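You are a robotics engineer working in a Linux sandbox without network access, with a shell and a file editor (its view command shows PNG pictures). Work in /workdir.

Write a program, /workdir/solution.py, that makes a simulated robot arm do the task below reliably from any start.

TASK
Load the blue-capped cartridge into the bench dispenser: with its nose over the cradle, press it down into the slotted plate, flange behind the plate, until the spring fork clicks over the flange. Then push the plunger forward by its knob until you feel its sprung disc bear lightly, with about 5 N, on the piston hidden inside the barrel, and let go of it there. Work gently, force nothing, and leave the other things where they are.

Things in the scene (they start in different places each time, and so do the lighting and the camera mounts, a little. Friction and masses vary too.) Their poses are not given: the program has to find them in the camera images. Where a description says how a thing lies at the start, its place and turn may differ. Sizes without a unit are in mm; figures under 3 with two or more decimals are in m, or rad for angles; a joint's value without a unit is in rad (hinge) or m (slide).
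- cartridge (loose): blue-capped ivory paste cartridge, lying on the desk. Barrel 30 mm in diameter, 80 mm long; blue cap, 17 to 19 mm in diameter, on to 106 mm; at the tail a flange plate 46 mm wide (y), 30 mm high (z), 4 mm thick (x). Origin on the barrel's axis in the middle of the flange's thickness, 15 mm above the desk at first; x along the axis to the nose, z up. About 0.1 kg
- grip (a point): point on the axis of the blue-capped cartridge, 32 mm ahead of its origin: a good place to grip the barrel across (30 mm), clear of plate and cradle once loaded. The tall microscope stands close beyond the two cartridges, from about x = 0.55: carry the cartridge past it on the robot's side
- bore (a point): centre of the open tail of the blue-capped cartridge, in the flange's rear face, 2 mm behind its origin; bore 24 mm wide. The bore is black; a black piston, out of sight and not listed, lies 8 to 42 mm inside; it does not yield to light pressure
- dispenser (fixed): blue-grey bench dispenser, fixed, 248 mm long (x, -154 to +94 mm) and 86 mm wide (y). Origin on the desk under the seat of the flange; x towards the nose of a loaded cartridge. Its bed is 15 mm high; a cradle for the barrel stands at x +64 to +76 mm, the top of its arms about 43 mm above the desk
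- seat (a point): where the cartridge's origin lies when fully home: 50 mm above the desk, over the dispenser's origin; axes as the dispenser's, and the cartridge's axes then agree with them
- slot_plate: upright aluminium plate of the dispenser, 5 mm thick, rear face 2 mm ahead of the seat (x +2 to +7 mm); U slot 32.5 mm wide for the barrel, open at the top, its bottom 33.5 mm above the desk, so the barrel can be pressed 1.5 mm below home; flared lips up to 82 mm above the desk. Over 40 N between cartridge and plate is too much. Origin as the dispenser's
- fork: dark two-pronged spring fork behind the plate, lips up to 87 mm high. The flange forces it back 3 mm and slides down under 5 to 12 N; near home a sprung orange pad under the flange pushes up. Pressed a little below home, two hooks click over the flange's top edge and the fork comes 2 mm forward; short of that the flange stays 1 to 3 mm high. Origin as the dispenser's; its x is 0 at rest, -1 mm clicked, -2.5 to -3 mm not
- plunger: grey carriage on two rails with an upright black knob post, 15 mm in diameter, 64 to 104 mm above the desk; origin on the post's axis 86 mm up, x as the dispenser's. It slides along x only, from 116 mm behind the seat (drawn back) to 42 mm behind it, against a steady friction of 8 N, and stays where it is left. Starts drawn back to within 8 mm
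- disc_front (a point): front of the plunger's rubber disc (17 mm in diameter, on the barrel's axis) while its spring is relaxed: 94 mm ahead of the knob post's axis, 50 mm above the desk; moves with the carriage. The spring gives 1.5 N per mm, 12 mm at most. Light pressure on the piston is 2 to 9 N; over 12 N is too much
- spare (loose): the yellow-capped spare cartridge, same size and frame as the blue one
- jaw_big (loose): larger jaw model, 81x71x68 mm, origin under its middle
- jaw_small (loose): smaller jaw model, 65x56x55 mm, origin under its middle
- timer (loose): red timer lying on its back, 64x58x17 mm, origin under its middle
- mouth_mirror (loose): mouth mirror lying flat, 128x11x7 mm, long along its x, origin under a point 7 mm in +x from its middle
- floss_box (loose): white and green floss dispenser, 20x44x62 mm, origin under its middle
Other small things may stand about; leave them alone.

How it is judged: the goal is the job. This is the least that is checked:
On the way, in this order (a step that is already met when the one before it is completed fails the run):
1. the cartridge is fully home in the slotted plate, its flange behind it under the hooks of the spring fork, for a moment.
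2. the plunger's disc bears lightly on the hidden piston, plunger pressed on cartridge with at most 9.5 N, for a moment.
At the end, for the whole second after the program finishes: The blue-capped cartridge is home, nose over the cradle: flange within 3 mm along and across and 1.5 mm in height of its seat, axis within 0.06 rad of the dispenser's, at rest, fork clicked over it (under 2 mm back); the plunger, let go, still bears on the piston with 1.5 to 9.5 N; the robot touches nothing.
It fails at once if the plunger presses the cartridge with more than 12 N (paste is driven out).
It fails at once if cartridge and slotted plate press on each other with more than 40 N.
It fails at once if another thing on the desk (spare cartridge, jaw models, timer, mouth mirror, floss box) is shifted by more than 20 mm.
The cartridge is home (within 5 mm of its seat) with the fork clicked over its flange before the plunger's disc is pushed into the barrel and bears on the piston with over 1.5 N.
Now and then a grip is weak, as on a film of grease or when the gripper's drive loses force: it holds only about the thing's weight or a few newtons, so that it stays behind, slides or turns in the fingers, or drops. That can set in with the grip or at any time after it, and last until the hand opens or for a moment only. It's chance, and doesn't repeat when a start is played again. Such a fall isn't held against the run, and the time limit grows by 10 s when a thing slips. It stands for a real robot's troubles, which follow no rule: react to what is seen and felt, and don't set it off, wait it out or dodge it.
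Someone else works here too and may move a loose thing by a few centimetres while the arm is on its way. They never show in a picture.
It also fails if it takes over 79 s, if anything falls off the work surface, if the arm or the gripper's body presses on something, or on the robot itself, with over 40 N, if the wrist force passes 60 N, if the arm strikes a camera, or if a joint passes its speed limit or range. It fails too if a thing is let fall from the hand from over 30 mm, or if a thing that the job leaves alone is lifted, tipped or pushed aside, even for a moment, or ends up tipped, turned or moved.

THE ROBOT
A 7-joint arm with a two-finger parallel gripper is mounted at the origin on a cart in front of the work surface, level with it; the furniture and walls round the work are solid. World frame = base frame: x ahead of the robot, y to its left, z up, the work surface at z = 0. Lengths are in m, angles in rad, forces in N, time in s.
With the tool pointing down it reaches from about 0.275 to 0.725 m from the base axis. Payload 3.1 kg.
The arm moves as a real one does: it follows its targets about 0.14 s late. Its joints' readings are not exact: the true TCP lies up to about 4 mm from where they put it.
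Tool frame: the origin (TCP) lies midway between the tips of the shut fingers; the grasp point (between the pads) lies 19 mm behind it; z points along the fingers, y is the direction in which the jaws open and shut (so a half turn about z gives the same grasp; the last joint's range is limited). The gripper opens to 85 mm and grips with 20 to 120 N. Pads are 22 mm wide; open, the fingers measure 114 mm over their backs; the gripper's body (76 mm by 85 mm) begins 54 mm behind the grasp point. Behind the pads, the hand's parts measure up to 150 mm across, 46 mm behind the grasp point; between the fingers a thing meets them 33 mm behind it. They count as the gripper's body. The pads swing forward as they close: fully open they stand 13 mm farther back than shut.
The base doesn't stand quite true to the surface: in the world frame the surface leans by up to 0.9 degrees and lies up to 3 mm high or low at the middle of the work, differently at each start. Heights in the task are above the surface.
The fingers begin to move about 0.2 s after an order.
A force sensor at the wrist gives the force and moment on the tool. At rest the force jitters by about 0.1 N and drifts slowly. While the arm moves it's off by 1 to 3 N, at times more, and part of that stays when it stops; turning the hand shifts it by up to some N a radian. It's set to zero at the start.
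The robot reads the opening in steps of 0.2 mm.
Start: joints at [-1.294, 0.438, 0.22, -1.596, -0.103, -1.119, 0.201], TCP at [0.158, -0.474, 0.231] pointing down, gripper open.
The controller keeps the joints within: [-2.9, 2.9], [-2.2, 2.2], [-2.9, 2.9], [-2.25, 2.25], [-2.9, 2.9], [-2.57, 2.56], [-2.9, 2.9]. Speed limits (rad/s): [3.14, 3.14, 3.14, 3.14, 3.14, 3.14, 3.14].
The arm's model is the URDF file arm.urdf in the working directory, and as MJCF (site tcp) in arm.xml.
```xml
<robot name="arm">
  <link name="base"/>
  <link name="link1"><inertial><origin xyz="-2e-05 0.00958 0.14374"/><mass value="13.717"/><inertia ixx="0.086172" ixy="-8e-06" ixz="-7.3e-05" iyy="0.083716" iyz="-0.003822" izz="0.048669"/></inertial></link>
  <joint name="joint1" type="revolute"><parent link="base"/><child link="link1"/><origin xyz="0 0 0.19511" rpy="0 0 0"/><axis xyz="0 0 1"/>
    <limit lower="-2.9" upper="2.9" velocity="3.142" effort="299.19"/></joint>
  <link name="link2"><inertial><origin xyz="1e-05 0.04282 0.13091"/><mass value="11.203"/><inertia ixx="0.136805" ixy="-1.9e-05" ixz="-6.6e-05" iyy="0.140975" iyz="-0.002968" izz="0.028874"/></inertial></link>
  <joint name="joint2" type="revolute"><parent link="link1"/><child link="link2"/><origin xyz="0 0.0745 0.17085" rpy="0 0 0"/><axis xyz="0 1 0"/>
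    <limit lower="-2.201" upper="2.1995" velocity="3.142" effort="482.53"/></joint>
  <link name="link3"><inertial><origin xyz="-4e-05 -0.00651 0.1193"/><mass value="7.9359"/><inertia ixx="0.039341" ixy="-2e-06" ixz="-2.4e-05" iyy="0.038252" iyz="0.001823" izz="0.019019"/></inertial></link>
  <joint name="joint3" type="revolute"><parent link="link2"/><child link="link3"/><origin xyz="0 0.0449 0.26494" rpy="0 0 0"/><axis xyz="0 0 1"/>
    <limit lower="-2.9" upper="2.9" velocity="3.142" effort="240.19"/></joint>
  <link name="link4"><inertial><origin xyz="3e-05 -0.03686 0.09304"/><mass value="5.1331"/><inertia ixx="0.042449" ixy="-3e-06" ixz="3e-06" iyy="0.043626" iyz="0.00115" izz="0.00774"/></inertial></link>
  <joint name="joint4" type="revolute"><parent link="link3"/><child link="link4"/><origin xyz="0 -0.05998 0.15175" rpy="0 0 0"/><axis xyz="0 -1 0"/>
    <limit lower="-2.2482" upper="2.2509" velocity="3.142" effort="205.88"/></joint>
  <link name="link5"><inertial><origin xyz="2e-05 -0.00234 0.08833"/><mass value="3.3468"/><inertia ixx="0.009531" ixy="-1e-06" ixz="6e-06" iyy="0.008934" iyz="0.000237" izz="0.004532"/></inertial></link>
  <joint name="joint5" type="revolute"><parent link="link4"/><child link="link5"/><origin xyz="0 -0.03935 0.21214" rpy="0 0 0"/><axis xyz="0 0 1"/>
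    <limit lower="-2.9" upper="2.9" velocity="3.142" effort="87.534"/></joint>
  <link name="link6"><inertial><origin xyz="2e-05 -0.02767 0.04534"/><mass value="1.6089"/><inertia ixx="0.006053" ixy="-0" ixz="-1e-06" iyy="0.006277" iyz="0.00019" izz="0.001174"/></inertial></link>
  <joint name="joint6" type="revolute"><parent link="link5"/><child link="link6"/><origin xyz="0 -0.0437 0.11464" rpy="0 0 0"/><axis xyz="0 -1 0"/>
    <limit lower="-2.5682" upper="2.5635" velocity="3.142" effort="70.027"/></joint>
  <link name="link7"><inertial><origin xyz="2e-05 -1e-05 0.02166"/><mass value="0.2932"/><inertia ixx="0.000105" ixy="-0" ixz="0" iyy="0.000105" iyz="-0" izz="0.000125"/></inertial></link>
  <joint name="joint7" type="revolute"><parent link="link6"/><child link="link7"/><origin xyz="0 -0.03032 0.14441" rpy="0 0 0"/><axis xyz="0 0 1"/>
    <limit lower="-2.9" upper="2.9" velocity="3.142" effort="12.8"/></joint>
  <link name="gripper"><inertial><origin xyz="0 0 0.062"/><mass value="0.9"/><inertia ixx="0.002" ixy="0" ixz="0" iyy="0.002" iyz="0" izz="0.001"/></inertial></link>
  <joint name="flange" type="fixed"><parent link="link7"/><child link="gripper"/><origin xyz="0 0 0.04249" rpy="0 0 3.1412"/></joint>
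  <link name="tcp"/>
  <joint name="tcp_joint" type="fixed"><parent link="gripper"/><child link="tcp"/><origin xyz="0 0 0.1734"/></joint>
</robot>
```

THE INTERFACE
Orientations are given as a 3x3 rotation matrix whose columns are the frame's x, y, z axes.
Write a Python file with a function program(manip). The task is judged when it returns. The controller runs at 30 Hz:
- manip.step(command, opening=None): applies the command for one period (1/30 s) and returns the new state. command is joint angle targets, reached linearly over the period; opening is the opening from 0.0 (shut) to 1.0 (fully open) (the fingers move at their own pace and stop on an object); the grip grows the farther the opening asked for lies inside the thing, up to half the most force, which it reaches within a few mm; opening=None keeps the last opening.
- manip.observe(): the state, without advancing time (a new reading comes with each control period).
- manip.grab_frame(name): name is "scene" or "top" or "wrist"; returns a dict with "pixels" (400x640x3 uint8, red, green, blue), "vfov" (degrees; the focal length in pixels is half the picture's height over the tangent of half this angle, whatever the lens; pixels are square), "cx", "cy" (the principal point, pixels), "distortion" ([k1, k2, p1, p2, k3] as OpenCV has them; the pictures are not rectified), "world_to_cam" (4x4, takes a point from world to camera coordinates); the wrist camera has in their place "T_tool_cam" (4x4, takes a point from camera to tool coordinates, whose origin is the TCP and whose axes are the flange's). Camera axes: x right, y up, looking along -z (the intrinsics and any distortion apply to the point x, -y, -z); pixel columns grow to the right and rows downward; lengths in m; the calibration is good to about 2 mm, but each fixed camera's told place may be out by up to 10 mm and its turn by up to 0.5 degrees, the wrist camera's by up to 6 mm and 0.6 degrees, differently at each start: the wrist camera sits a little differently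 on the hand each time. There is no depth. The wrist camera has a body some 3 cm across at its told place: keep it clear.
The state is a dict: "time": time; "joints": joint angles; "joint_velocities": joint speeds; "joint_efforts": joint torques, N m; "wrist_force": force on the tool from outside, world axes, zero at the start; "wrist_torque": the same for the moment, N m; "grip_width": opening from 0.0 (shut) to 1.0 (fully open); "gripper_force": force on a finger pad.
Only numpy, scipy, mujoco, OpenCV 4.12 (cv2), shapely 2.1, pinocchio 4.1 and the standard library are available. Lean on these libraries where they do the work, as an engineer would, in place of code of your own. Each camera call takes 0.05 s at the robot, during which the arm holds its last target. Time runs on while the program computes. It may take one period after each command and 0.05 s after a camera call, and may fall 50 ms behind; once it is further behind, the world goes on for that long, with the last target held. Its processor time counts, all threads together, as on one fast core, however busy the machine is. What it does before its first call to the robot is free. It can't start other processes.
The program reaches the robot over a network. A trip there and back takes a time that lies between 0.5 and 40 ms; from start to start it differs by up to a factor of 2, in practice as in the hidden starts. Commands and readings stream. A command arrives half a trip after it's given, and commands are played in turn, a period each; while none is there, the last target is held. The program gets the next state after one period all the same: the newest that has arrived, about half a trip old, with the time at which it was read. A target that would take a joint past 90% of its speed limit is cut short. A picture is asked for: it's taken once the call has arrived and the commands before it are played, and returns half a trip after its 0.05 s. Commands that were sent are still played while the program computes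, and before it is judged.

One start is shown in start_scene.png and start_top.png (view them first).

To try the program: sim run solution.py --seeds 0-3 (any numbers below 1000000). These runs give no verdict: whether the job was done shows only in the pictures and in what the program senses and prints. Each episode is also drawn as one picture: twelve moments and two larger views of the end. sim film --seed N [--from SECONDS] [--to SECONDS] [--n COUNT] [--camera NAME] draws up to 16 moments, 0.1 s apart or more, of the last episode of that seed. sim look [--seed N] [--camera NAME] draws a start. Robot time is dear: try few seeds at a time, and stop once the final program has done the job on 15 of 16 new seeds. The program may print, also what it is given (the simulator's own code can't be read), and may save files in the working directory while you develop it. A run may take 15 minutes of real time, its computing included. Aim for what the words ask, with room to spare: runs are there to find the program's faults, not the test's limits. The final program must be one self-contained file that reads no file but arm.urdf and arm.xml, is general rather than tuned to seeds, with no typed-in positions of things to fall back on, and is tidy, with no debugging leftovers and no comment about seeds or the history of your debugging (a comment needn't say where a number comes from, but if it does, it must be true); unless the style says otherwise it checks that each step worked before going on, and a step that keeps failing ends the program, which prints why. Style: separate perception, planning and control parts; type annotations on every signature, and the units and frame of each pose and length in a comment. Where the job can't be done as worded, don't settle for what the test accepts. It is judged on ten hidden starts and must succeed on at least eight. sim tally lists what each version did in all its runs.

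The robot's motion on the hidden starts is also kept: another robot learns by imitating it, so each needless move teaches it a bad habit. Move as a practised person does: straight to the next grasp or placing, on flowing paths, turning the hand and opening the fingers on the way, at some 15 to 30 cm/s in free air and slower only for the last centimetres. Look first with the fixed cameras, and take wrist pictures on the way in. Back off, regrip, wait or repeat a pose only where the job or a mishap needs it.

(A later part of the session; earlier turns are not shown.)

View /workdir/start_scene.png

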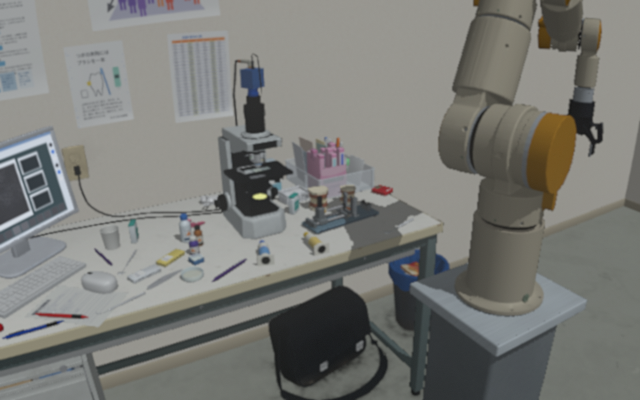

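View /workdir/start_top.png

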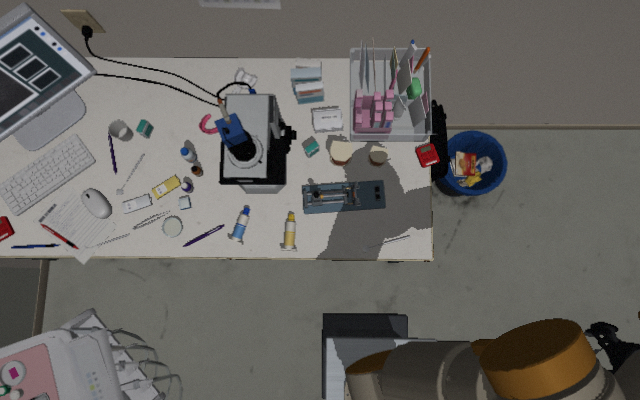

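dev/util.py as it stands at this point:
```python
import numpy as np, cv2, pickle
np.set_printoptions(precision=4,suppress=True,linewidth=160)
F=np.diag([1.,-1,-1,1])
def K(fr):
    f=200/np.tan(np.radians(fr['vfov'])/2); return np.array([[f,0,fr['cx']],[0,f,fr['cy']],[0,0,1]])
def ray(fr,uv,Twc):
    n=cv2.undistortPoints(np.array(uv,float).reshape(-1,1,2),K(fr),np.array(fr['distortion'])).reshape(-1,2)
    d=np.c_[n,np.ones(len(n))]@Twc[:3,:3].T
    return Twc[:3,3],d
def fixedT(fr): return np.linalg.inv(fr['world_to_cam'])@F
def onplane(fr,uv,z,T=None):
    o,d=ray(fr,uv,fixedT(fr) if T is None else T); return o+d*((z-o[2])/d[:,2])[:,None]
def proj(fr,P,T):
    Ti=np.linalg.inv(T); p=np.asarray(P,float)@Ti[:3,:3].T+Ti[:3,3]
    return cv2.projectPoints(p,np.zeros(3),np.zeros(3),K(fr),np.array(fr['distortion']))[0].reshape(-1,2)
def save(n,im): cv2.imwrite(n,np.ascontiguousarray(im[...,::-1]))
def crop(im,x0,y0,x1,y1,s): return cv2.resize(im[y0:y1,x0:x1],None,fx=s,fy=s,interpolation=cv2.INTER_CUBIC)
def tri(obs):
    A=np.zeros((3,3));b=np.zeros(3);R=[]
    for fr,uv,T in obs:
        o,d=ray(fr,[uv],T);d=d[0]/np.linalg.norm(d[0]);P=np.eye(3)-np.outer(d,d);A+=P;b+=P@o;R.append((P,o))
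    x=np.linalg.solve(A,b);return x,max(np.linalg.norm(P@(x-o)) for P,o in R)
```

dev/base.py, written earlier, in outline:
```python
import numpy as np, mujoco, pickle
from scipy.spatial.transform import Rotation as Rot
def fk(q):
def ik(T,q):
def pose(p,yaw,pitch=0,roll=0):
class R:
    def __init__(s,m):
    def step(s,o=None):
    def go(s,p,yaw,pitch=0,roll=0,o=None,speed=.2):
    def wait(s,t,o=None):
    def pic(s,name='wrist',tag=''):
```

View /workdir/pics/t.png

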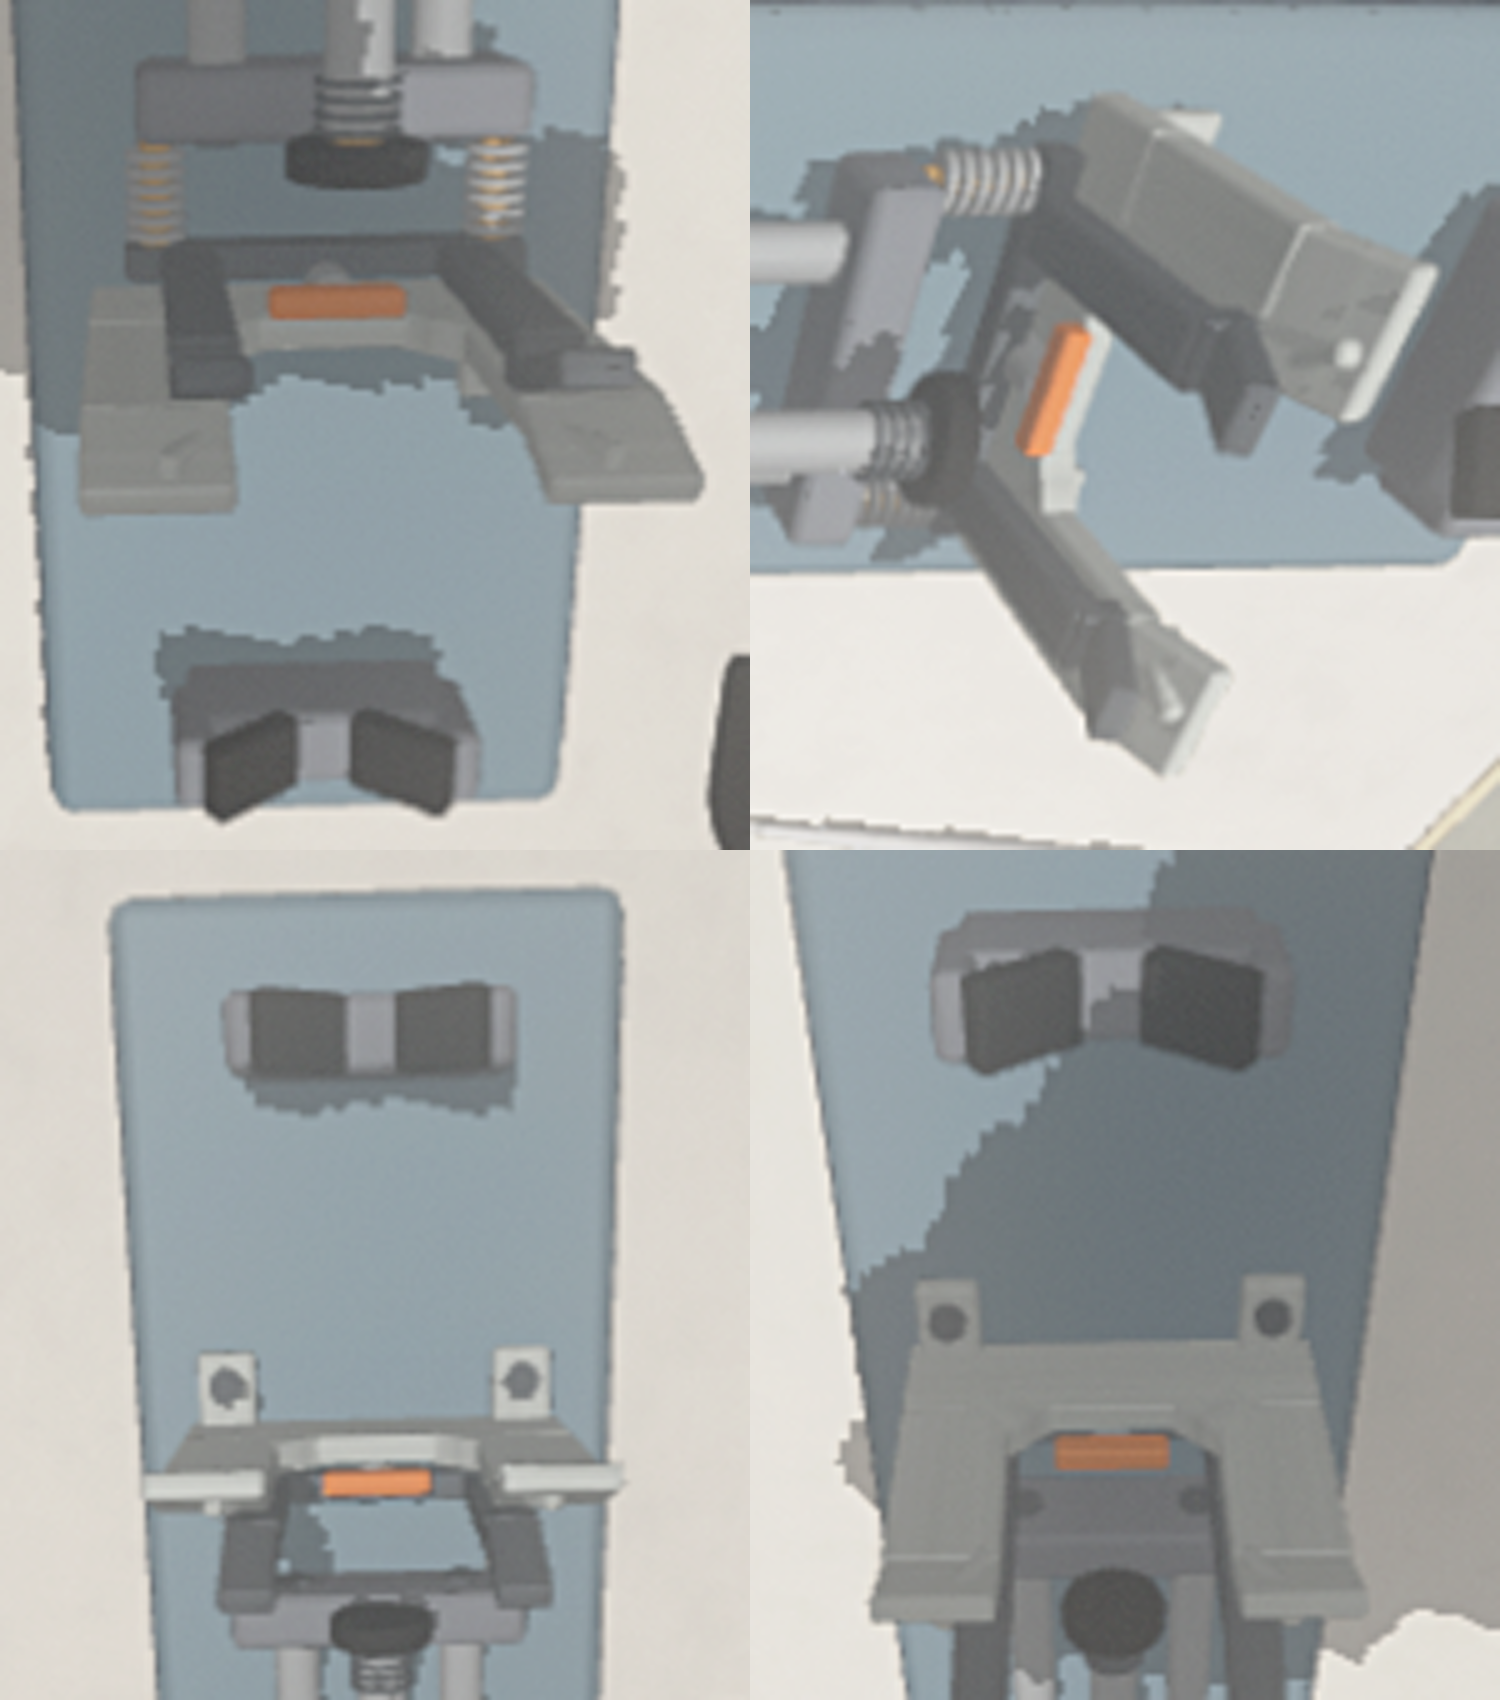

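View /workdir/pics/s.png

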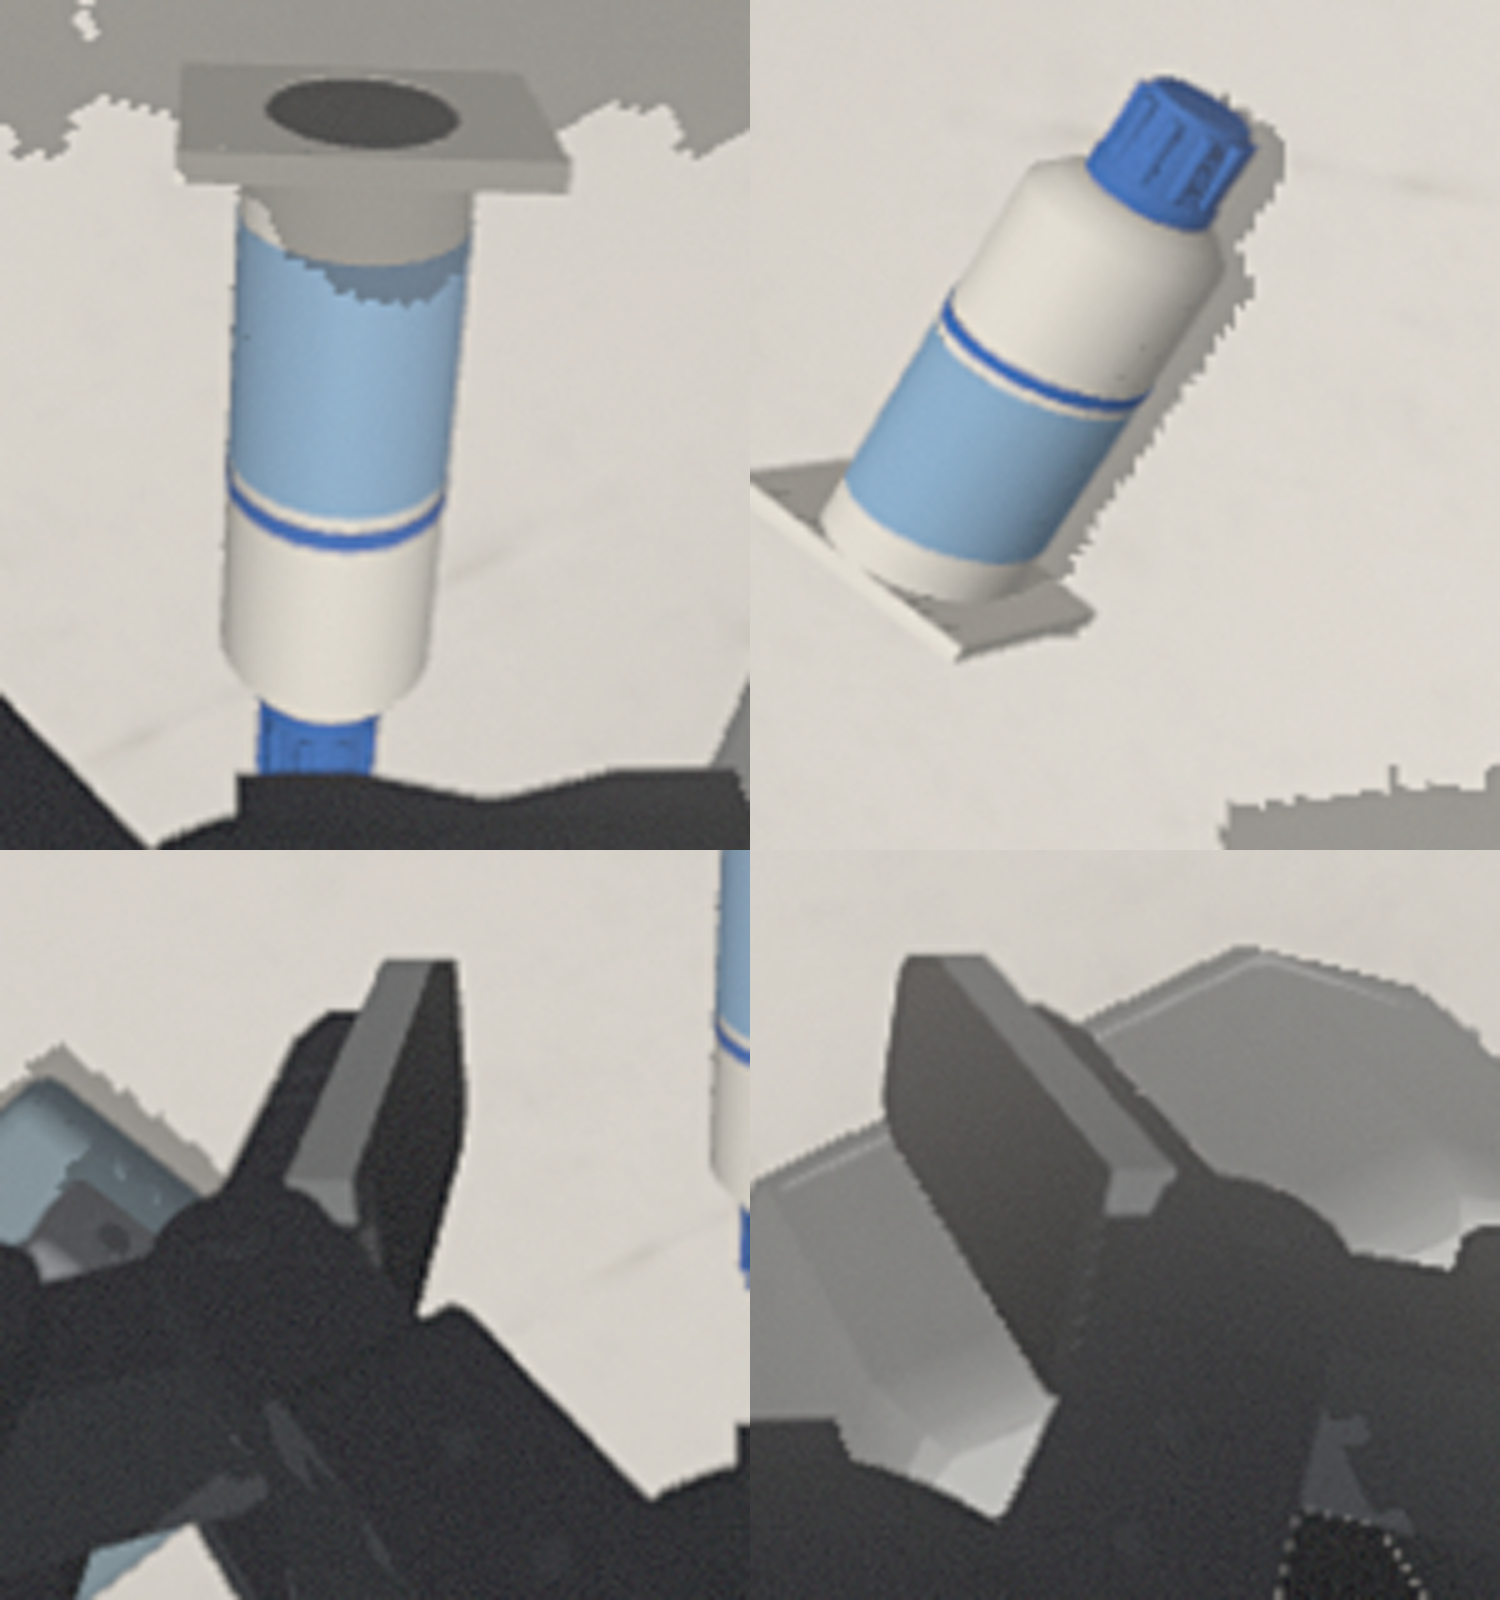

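```bash
cd /workdir/dev; python3 - <<'E'
from util import *
from base import fk
log,pics=pickle.load(open('../data/survey1.pkl','rb'))
t=np.array([s['time'] for q,s in log]);C=np.array([fk(q)[:3,3] for q,s in log]);A=np.array([fk(s['joints'])[:3,3] for q,s in log]);Fo=np.array([s['wrist_force'] for q,s in log])
for i in np.where((t>31.5)&(t<34.2))[0]: print('%.3f'%t[i],C[i]*1000,(A[i]-C[i])*1000,Fo[i])
w=[p['pixels'] for p in pics if p['name']=='wrist']
print(w[3][230,296:312]);print(w[17][275,318:331]);print(w[3][184:198,362])
E
```

```text
31.508 [449.9999 300.     170.    ] [-0.1025 -0.1019  0.0177] [-3.9045  2.1583  0.1569]
31.542 [449.9999 300.     170.    ] [-0.0878 -0.0894  0.0119] [-3.7206  2.1794  0.0568]
31.658 [450.1332 299.9999 169.2867] [-0.1791  0.0038  0.7339] [-3.8407  2.0496 -0.0197]
31.692 [450.5144 300.     167.2565] [-0.573   0.0001  2.7614] [-4.0389  2.1579  0.0648]
31.725 [451.1111 300.     164.0741] [-1.1798  0.0124  5.8931] [-4.0152  2.0505  0.2609]
31.758 [451.893 300.    159.904] [-1.9418 -0.0577  9.9515] [-3.795   2.2157  0.492 ]
31.792 [452.8292 300.     154.9108] [-2.9311 -0.0962 14.5909] [-3.8856  2.0281  1.136 ]
31.825 [453.8889 300.     149.2593] [-4.1091 -0.0104 19.0862] [-4.8105  1.6754  1.6328]
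31.858 [455.0412 300.     143.1139] [-4.566   1.0698 23.2233] [-4.8479  1.0972  1.404 ]
31.892 [456.2551 300.     136.6392] [-4.3899  2.7906 26.676 ] [-3.1387  3.161   0.7937]
31.925 [457.5 300.  130. ] [-4.3783  3.9664 29.1064] [-3.3065  2.5366  0.7668]
31.958 [458.7449 300.     123.3608] [-4.7927  4.3027 30.4031] [-3.925   3.1073  0.8511]
31.992 [459.9588 300.     116.8861] [-5.6787  4.3409 30.6061] [-4.2415  2.0111  0.3013]
32.025 [461.1111 300.     110.7407] [-6.6248  4.3588 30.0618] [-4.7505  1.4779 -0.3562]
32.058 [462.1708 300.     105.0892] [-7.2627  4.7824 28.9745] [-3.999   2.2021 -0.304 ]
32.092 [463.107 300.    100.096] [-7.4626  5.1376 27.2167] [-4.2376  2.8875 -0.9434]
32.125 [463.8889 300.      95.9259] [-7.3566  5.3644 24.7934] [-3.8131  1.848  -0.7115]
32.158 [464.4856 300.      92.7435] [-6.9441  5.275  21.561 ] [-3.4628  2.2175 -0.7409]
32.192 [464.8663 300.      90.7133] [-6.5184  5.2707 17.5738] [-4.0181  2.3425 -0.1723]
32.225 [464.9995 299.9999  89.9999] [-5.9591  5.3419 12.8138] [-4.5042  1.6735 -1.2146]
32.258 [464.9995 299.9999  89.9999] [-5.329   5.2704  7.9989] [-4.9928  2.4996 -0.6048]
32.292 [464.9995 299.9999  89.9999] [-4.839   4.9679  4.1321] [-3.6318  2.6964 -0.7724]
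32.325 [464.9995 299.9999  89.9999] [-4.2507  4.3415  1.443 ] [-4.1204  2.972  -1.1878]
32.358 [464.9995 299.9999  89.9999] [-3.6606  3.5005 -0.0746] [-4.4476  2.6831 -0.4097]
32.392 [464.9995 299.9999  89.9999] [-2.8613  2.7482 -0.5108] [-3.5597  2.398  -1.0871]
32.425 [464.9995 299.9999  89.9999] [-2.0278  2.3135 -0.2784] [-3.8992  2.8203 -0.4661]
32.458 [464.9995 299.9999  89.9999] [-1.1933  2.0919  0.0882] [-3.8055  2.6691  0.8463]
32.492 [464.9995 299.9999  89.9999] [-0.7214  1.968   0.1082] [-3.7269  2.8035  0.6102]
32.525 [464.9995 299.9999  89.9999] [-0.6886  1.6381 -0.1478] [-3.8037  2.3574  0.1276]
32.558 [464.9995 299.9999  89.9999] [-0.6519  1.3623 -0.2468] [-3.9388  2.3578 -0.1724]
32.592 [464.9995 299.9999  89.9999] [-0.5642  1.1334 -0.2028] [-3.9865  2.2994 -0.1062]
32.625 [464.9995 299.9999  89.9999] [-0.4908  0.9991 -0.1775] [-3.9716  2.3769  0.3356]
32.658 [464.9995 299.9999  89.9999] [-0.464   0.7586 -0.3139] [-3.8446  2.3416  0.2501]
32.692 [464.9995 299.9999  89.9999] [-0.5142  0.6012 -0.3985] [-4.1152  2.2312  0.0795]
32.725 [464.9995 299.9999  89.9999] [-0.429   0.4395 -0.3871] [-4.0201  2.2871  0.462 ]
32.758 [464.9995 299.9999  89.9999] [-0.3291  0.4024 -0.304 ] [-4.1671  2.4348  0.6097]
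32.792 [464.9995 299.9999  89.9999] [-0.3128  0.3032 -0.3448] [-4.0851  2.4879  0.3877]
32.825 [464.9995 299.9999  89.9999] [-0.297   0.2427 -0.3852] [-3.8797  2.3777  0.2891]
32.933 [465.1959 299.8621  89.1145] [-0.4204  0.2263  0.4941] [-3.9324  2.4053  0.4416]
32.967 [465.7407 299.4815  86.6667] [-0.9683  0.4958  2.9267] [-4.049   2.3574  0.4903]
33.000 [466.5625 298.9062  82.9688] [-1.7659  1.0942  6.579 ] [-4.2658  2.4076  0.5334]
33.033 [467.5926 298.1852  78.3333] [-2.5471  1.9567 11.2557] [-4.5369  2.402   0.2831]
33.067 [468.7616 297.3669  73.0729] [-3.0151  2.9995 16.4387] [-4.8864  2.4741  0.7486]
33.100 [470.  296.5  67.5] [-2.9464  4.2751 21.4954] [-4.6342  2.2403  1.5031]
33.133 [471.2384 295.6331  61.9271] [-2.6843  5.2583 25.1339] [-3.9813  2.5215  2.0331]
33.167 [472.4074 294.8148  56.6667] [-2.8286  5.6608 26.6606] [-4.3765  3.6586  1.8358]
33.200 [473.4375 294.0937  52.0313] [-3.092   5.4004 26.2287] [-3.3657  2.4468  1.0586]
33.233 [474.2593 293.5185  48.3333] [-3.2825  4.6282 24.1141] [-3.7254  1.7845  2.0312]
33.267 [474.8032 293.1377  45.8854] [-3.3636  3.5549 20.3537] [-1.8888  2.1407  1.1757]
33.300 [474.9992 292.9998  44.9999] [-3.1272  2.2489 15.101 ] [-2.7334  1.989   0.6728]
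33.333 [474.9992 292.9998  44.9999] [-2.7565  0.875   9.5088] [-3.3216  1.6554 -0.1065]
33.367 [474.9992 292.9998  44.9999] [-2.4594 -0.3287  4.8514] [-4.      2.175  -1.5598]
33.400 [474.9992 292.9998  44.9999] [-2.195  -1.1982  1.4985] [-3.8623  1.9346 -2.5632]
33.433 [474.9992 292.9998  44.9999] [-1.9981 -1.6623 -0.5327] [-4.1071  2.5407 -1.0411]
33.467 [474.9992 292.9998  44.9999] [-1.6098 -1.569  -1.2243] [-3.6545  2.3932 -0.7244]
33.500 [474.9992 292.9998  44.9999] [-1.1336 -1.2245 -1.1578] [-4.0561  2.4399 -0.1164]
33.533 [474.9992 292.9998  44.9999] [-0.6399 -0.8003 -0.7182] [-4.6016  2.881   0.4854]
33.567 [474.9992 292.9998  44.9999] [-0.42   -0.4642 -0.651 ] [-3.8956  3.0829  0.6446]
33.600 [474.9992 292.9998  44.9999] [-0.5194 -0.6637 -0.8861] [-4.1496  2.618  -0.0734]
33.633 [474.9992 292.9998  44.9999] [-0.628  -0.9325 -1.0793] [-4.1312  1.8777  0.0321]
33.667 [474.9992 292.9998  44.9999] [-0.4658 -0.8703 -0.9506] [-3.8089  2.4448  0.0382]
33.700 [474.9992 292.9998  44.9999] [-0.3031 -0.6476 -0.7244] [-3.5598  2.8629  0.6281]
33.733 [474.9992 292.9998  44.9999] [-0.4193 -0.5708 -0.7455] [-3.9545  2.5855  0.2786]
33.767 [474.9992 292.9998  44.9999] [-0.5981 -0.6144 -0.9277] [-3.6107  2.5204 -0.2271]
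33.800 [474.9992 292.9998  44.9999] [-0.5494 -0.828  -0.9715] [-3.7642  2.3089 -0.1417]
33.833 [474.9992 292.9998  44.9999] [-0.4103 -0.8098 -0.8719] [-3.5143  2.2646 -0.0397]
33.867 [474.9992 292.9998  44.9999] [-0.3698 -0.7438 -0.798 ] [-3.6046  2.5014  0.1447]
33.900 [474.9992 292.9998  44.9999] [-0.4635 -0.6343 -0.8663] [-3.8181  2.474   0.1218]
34.017 [474.9992 292.9998  44.9999] [-0.408  -0.7019 -0.8225] [-3.6284  2.1915  0.0647]
34.050 [474.9992 292.9998  44.9999] [-0.4334 -0.7217 -0.8455] [-3.7146  2.142   0.1088]
34.083 [474.9992 292.9998  44.9999] [-0.541  -0.6656 -0.901 ] [-3.878   2.3915 -0.1618]
34.117 [474.9992 292.9998  44.9999] [-0.5426 -0.6791 -0.9234] [-3.9032  2.5077  0.037 ]
34.150 [474.9992 292.9998  44.9999] [-0.4305 -0.6557 -0.8546] [-3.7592  2.2748  0.0363]
34.183 [474.9992 292.9998  44.9999] [-0.2277 -0.6064 -0.8511] [-3.6152  2.3042  0.0542]
[[216 212 200]
 [216 212 201]
 [217 211 201]
 [221 215 203]
 [207 201 190]
 [127 124 118]
 [ 80  87  91]
 [ 95 110 116]
 [105 120 127]
 [109 125 133]
 [116 132 141]
 [119 136 145]
 [119 136 145]
 [116 132 141]
 [108 118 123]
 [106 107 102]]
[[200 194 185]
 [201 195 185]
 [201 194 184]
 [200 195 184]
 [201 195 185]
 [201 194 184]
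 [206 198 187]
 [187 182 173]
 [ 97 109 119]
 [ 76  99 122]
 [ 86 110 133]
 [ 89 115 139]
 [ 92 119 145]]
[[ 81  83  84]
 [ 93  96  97]
 [ 98  90  85]
 [109  69  52]
 [128  75  50]
 [136  81  53]
 [133  79  52]
 [134  80  53]
 [132  75  48]
 [118  82  63]
 [112 115 114]
 [111 114 111]
 [109 111 108]
 [110 111 108]]
```

```bash
cd /workdir/dev; cat > core.py <<'E'
from __future__ import annotations
from dataclasses import dataclass
from typing import Callable
import cv2, numpy as np
from scipy.spatial.transform import Rotation
Array=np.ndarray
X,Y,Z=np.eye(3)
BLUE,ORANGE,DARK=0,1,2
def make_pose(position,rotation=np.eye(3)):
    pose=np.eye(4);pose[:3,:3]=rotation;pose[:3,3]=position;return pose
def apply(pose,points): return np.asarray(points)@pose[:3,:3].T+pose[:3,3]
def nudged(pose,twist): return pose@make_pose(twist[:3],Rotation.from_rotvec(twist[3:]).as_matrix())
def offset(a,b):
    d=np.linalg.inv(a)@b;return np.r_[d[:3,3],Rotation.from_matrix(d[:3,:3]).as_rotvec()]
def unit(v): return v/np.linalg.norm(v,axis=-1,keepdims=True)
class View:
    def __init__(self,frame,pose):
        self.image=frame['pixels'].astype(np.float32)
        self.focal=0.5*self.image.shape[0]/np.tan(np.radians(frame['vfov'])/2)
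        self.matrix=np.array([[self.focal,0,frame['cx']],[0,self.focal,frame['cy']],[0,0,1]])
        self.distortion=np.asarray(frame['distortion'],float)
        self.pose=pose
    def project(self,points):
        local=apply(np.linalg.inv(self.pose),points)
        return cv2.projectPoints(local,np.zeros(3),np.zeros(3),self.matrix,self.distortion)[0][:,0]
    def rays(self,pixels):
        flat=cv2.undistortPoints(np.asarray(pixels,float).reshape(-1,1,2),self.matrix,self.distortion)[:,0]
        return np.c_[flat,np.ones(len(flat))]@self.pose[:3,:3].T
def edge(eye,start,end,outward,kind,count,radius=0.):
    points=np.linspace(start,end,count);along=unit(np.subtract(end,start))
    normal=unit(np.cross(points-eye,along));normal*=np.sign(normal@outward)[:,None]
    return np.c_[points+radius*normal,normal,np.full(count,kind)]
def rim(eye,x,radius,outward,kind,count,facing):
    angle=np.arctan2(eye[2],eye[1])+np.linspace(-facing,facing,count,endpoint=facing<3)
    radial=np.c_[np.zeros(count),np.cos(angle),np.sin(angle)];points=x*X+radius*radial
    normal=unit(np.cross(points-eye,np.cross(X,radial)))
    normal*=np.sign(np.sum(normal*(radial if outward==0 else outward*X),axis=1))[:,None]
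    return np.c_[points,normal,np.full(count,kind)]
def match(view,pose,contour,reach):
    points=apply(pose,contour[:,:3]);normals=contour[:,3:6]@pose[:3,:3].T;kind=contour[:,6]
    pixel,beside=np.split(view.project(np.r_[points,points+1e-4*normals]),2)
    across=unit(beside-pixel);along=across[:,::-1]*[1,-1]
    steps=np.arange(-reach-2,reach+2.1,0.5)
    line=pixel[:,None]+steps[:,None]*across[:,None]
    profile=sum(cv2.remap(view.image,(line+s*along[:,None]).astype(np.float32),None,cv2.INTER_LINEAR,borderMode=cv2.BORDER_REPLICATE) for s in(-1,0,1))/3
    inner,outer=profile[:,:-4],profile[:,4:];steps=steps[2:-2]
    tint=(inner[...,2]*outer[...,0]-inner[...,0]*outer[...,2])
    shade=outer.mean(2)-inner.mean(2)
    level=(inner+outer).mean(2)/2+10
    raw=np.where(kind[:,None]==DARK,shade,tint*np.where(kind==BLUE,1,-1)[:,None])
    contrast=np.where(kind[:,None]==DARK,shade/level/3,raw/level**2)
    best=np.argmax((contrast*np.exp(-0.5*(steps/(reach+1))**2))[:,2:-2],axis=1)+2
    rows=np.arange(len(best));window=np.clip(best[:,None]+np.arange(-3,4),0,len(steps)-1)
    peak=raw[rows[:,None],window];peak=np.maximum(peak-0.5*peak.max(1,keepdims=True),0)+1e-9
    found=pixel+across*((peak*steps[window]).sum(1)/peak.sum(1))[:,None]
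    h,w=view.image.shape[:2]
    inside=np.all((pixel>3)&(pixel<[w-4,h-4]),axis=1)
    seen=inside&(contrast[rows,best]>0.06)
    ray=view.rays(found);sight=points-view.pose[:3,3]
    plane=unit(np.cross(ray,np.cross(normals,sight)))
    plane*=(view.focal/(sight@view.pose[:3,2]))[:,None]
    return plane,seen,inside,found
def fit(view,model,prior,sigma,reaches=(10,5,2.5,2),start=None,noise=.7):
    pose=prior if start is None else start
    for reach in reaches:
        contour=model(apply(np.linalg.inv(pose),view.pose[:3,3]))
        plane,seen,inside,found=match(view,pose,contour,reach)
        for _ in range(4):
            miss=np.sum(plane*(apply(pose,contour[:,:3])-view.pose[:3,3]),axis=1)
            weight=seen/np.sqrt(1+(miss/(0.2*reach))**2)/noise
            local=plane@pose[:3,:3]
            jac=np.c_[local,np.cross(contour[:,:3],local)]*weight[:,None]
            pose=nudged(pose,-np.linalg.lstsq(np.r_[jac,np.diag(1/sigma)],np.r_[miss*weight,offset(prior,pose)/sigma],rcond=None)[0])
    good=seen&(np.abs(miss)<0.8)
    return pose,good.sum()/max(inside.sum(),1),(contour,found,seen,miss)
def draw(view,pose,dbg,box,s=4):
    contour,found,seen,miss=dbg;x0,y0,x1,y1=box
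    im=cv2.resize((255*(view.image[y0:y1,x0:x1]/255)**.7).astype(np.uint8),None,fx=s,fy=s,interpolation=cv2.INTER_CUBIC)
    f=lambda p:tuple(int(v) for v in np.round((p-[x0,y0]+.5)*s-.5))
    for p,q,ok in zip(view.project(apply(pose,contour[:,:3])),found,seen):
        if ok: cv2.circle(im,f(q),2,(0,255,0),-1)
        cv2.circle(im,f(p),1 if ok else 2,(255,0,0),-1)
    return im
E
cat > cal.py <<'E'
from util import *
from core import *
from base import fk
from scipy.optimize import least_squares
log,pics=pickle.load(open('../data/survey1.pkl','rb'))
w=[p for p in pics if p['name']=='wrist']
TC=w[0]['T_tool_cam']@F
G=dict(r=.003,hw=.043,x0=-.154,x1=.094,pw=.009,px=.0016,pz=.036,pb=.033,l0=.012,l1=.048,lr=.015,g0=.05,g1=.052,c0=.09,c1=.106,cr=.009,br=.012)
def disp(eye,g):
    r=g['r'];hw=g['hw'];o=[]
    for s in(1,-1):
        z=r if s*eye[1]>hw-r else .015-r
        o.append(edge(eye,[-.148,s*(hw-r),z],[.088,s*(hw-r),z],s*Y,BLUE,40,r))
        x=g['x1']-r if s>0 else g['x0']+r
        z=r if s*(eye[0]-x)>0 else .015-r
        o.append(edge(eye,[x,-.036,z],[x,.036,z],s*X,BLUE,16,r))
        z=g['pb'] if s*eye[0]>0 else g['pz']
        o.append(edge(eye,[s*g['px'],-.007,z],[s*g['px'],.007,z],s*X,ORANGE,8))
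        z=g['pb'] if s*eye[1]>g['pw'] else g['pz']
        o.append(edge(eye,[-.0005,s*g['pw'],z],[.0005,s*g['pw'],z],s*Y,ORANGE,3))
    return np.vstack(o)
def cart(eye,g):
    o=[rim(eye,g['l0'],g['lr'],-1,BLUE,14,1.1),rim(eye,g['l1'],g['lr'],1,BLUE,10,1.),rim(eye,g['g1'],g['lr'],1,BLUE,10,1.)]
    side=unit(np.cross(X,eye))
    for s in(1,-1):
        o.append(edge(eye,[.015,0,0],[.045,0,0],s*side,BLUE,12,g['lr']))
        o.append(edge(eye,[.098,0,0],[.104,0,0],s*side,BLUE,4,g['cr']))
    if eye[0]<-.02:o.append(rim(eye,-.002,g['br'],0,DARK,24,np.pi))
    if eye[0]<.1:o.append(rim(eye,g['c1'],g['cr'],1,BLUE,6,.9))
    return np.vstack(o)
if __name__=='__main__':
  Dp=make_pose([.517,.017,0],Rotation.from_euler('z',np.arctan2(-.979,.205)).as_matrix())
  Cp=make_pose([.452,.308,.015],Rotation.from_euler('z',-.55).as_matrix())
  items=[(i,0) for i in range(1,15)]+[(i,1) for i in (8,11,15,16,17)]
  keys=list(G);poses=[Dp,Cp];x=np.zeros(25+len(keys))
  def un(x): return nudged(TC,x[:6]),[nudged(Dp,x[6:12]),nudged(Cp,x[12:18])],x[18:25],{k:G[k]+v for k,v in zip(keys,x[25:])}
  for it in range(3):
    tc,po,dq,g=un(x);obs=[];ims=[]
    for i,k in items:
        v=View(w[i],fk(w[i]['b']['joints']+dq)@tc);m=[disp,cart][k]
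        p,s,d=fit(v,lambda e:m(e,g),po[k],np.array([.01,.01,.005,.02,.02,.1]),(20,12,6,3,2) if it==0 else (4,2,2))
        ok=d[2]&(np.abs(d[3])<1);c=d[0]
        pl,_,_,_=match(v,p,c,2);obs.append((i,k,pl@v.pose[:3,:3],ok))
        if it==2:
            print(i,k,round(s,2),offset(po[k],p)*1000,np.std(d[3][ok]))
            if (i,k) in((2,0),(3,0)): ims.append(draw(v,p,d,(280,0,460,300),4))
            if (i,k)==(16,1): ims.append(draw(v,p,d,(290,190,380,340),8))
    def res(x):
        tc,po,dq,g=un(x);R=[]
        for i,k,pl,ok in obs:
            T=np.linalg.inv(fk(w[i]['b']['joints']+dq)@tc)@po[k];c=[disp,cart][k](np.linalg.inv(T)[:3,3],g)
            R.append(np.sum(pl*apply(T,c[:,:3]),1)[ok])
        return np.concatenate(R+[x[18:25]/.001,x[25:]/.002])
    r=least_squares(res,x,loss='soft_l1',f_scale=.5,x_scale=.001);x=r.x
    print('rms',np.std(r.fun),'cam',x[:6]*1000,'dq',x[18:25]*1000);print({k:round(v*1000,2) for k,v in un(x)[3].items()})
  tc,po,dq,g=un(x);print(tc,TC,*po,sep='\n');pickle.dump(un(x),open('../data/cal1.pkl','wb'))
  save('../pics/t.png',np.hstack(ims))
E
python3 cal.py
```

View /workdir/pics/t.png

```text
rms 3.124162473567941 cam [ 3.4267 -3.8253  1.4806  3.0565  1.6461  7.434 ] dq [-0.     -0.0363  1.2962 -3.5863 -1.7717 -0.4264  0.    ]
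{'r': np.float64(7.41), 'hw': np.float64(43.04), 'x0': np.float64(-153.79), 'x1': np.float64(94.39), 'pw': np.float64(8.7), 'px': np.float64(1.67), 'pz': np.float64(35.96), 'pb': np.float64(31.9), 'l0': np.float64(11.67), 'l1': np.float64(47.07), 'lr': np.float64(15.12), 'g0': np.float64(50.0), 'g1': np.float64(51.51), 'c0': np.float64(90.0), 'c1': np.float64(105.49), 'cr': np.float64(8.75), 'br': np.float64(11.48)}
rms 0.22887139137819293 cam [ 3.5612 -4.4354  1.5034  1.0554  1.1179  8.199 ] dq [ 0.      1.3497  1.5067 -3.3981 -1.7254 -0.1921 -0.    ]
{'r': np.float64(7.49), 'hw': np.float64(43.02), 'x0': np.float64(-153.84), 'x1': np.float64(94.48), 'pw': np.float64(8.79), 'px': np.float64(1.77), 'pz': np.float64(35.62), 'pb': np.float64(31.88), 'l0': np.float64(11.63), 'l1': np.float64(47.44), 'lr': np.float64(15.04), 'g0': np.float64(50.0), 'g1': np.float64(52.65), 'c0': np.float64(90.0), 'c1': np.float64(103.58), 'cr': np.float64(8.67), 'br': np.float64(11.96)}
1 0 0.94 [ 0.0581 -0.0077 -0.1804 -3.8777  3.8399 -0.2192] 0.2883452572601748
2 0 0.97 [-0.1    -0.1432  0.2522 -0.0025 -0.2771 -0.3513] 0.1518045435543588
3 0 0.92 [-0.2736  0.0392  0.4903  0.7156  0.4945  0.1231] 0.12647170466218252
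4 0 0.96 [-0.1846 -0.0012  0.1816 -1.1634  0.2534  0.2448] 0.15667144027245453
5 0 0.91 [-0.0218  0.0872 -0.0841  1.3783  0.5337  0.1317] 0.14774107364655936
6 0 0.87 [-0.254  -0.0911  0.3357 -3.1387 -0.4992 -0.8683] 0.21557517222851946
7 0 0.86 [ 0.1212 -0.0169 -0.168  -7.6912  2.3423  0.293 ] 0.21398044144492911
8 0 0.89 [ 0.1707 -0.1767 -0.5383 -3.467   0.4157 -0.2945] 0.1379926016132628
9 0 0.75 [-0.0467  0.1387  0.1652  0.8228 -3.3023  0.8274] 0.21907365279221694
10 0 0.88 [-0.1132 -0.0188 -0.0463  2.4471  1.6714  0.4436] 0.17319043205148363
11 0 0.85 [ 0.1335  0.038  -0.6817 -0.1445  1.3423 -1.0455] 0.14190062654902297
12 0 0.9 [ 0.0275  0.0715  0.0859 -0.6309 -0.0901 -0.0089] 0.12483761598634834
13 0 0.87 [ 0.0615 -0.0492  0.0109 -0.4309 -2.457   0.2546] 0.14173987566974436
14 0 0.78 [ 0.0234 -0.053   0.298   1.6379  2.456   0.7428] 0.1048619748486057
8 1 0.97 [ 0.1753 -0.0536  0.0754  0.1215 -3.813  -2.9984] 0.08711065554265934
11 1 0.97 [-0.3849  0.623  -0.8087 -0.0469  0.2107 -0.8363] 0.1473580136932154
15 1 0.97 [ 0.1599  0.1422 -0.3808 -0.2209 -0.0887  1.1045] 0.22976606684656387
16 1 0.97 [-0.102  -0.1106  0.1551 -0.0546  1.5809  0.5398] 0.191201813150672
17 1 0.94 [-0.1709 -0.0367  0.3198  0.3797 -2.2796 -0.1262] 0.15131198535030937
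rms 0.23757909413654335 cam [ 3.55   -4.5532  1.5349  0.6987  1.1676  8.2635] dq [ 0.      0.8601  1.5421 -3.5503 -1.7238 -0.1565 -0.    ]
{'r': np.float64(7.44), 'hw': np.float64(43.02), 'x0': np.float64(-153.89), 'x1': np.float64(94.47), 'pw': np.float64(8.79), 'px': np.float64(1.77), 'pz': np.float64(35.62), 'pb': np.float64(31.88), 'l0': np.float64(11.66), 'l1': np.float64(47.48), 'lr': np.float64(15.05), 'g0': np.float64(50.0), 'g1': np.float64(52.73), 'c0': np.float64(90.0), 'c1': np.float64(103.63), 'cr': np.float64(8.64), 'br': np.float64(11.99)}
[[-0.0076 -0.9514 -0.3078  0.0819]
 [ 1.     -0.0083  0.0008 -0.0163]
 [-0.0033 -0.3078  0.9515 -0.1407]
 [ 0.      0.      0.      1.    ]]
[[-0.0001 -0.9512 -0.3085  0.078 ]
 [ 1.     -0.     -0.0004 -0.0199]
 [ 0.0004 -0.3085  0.9512 -0.1436]
 [ 0.      0.      0.      1.    ]]
[[ 0.2216  0.9751  0.0109  0.5263]
 [-0.9751  0.2215  0.003   0.006 ]
 [ 0.0005 -0.0113  0.9999  0.0025]
 [ 0.      0.      0.      1.    ]]
[[ 0.8448  0.5297 -0.0755  0.4625]
 [-0.535   0.8352 -0.1269  0.2992]
 [-0.0042  0.1476  0.989   0.0155]
 [ 0.      0.      0.      1.    ]]
```

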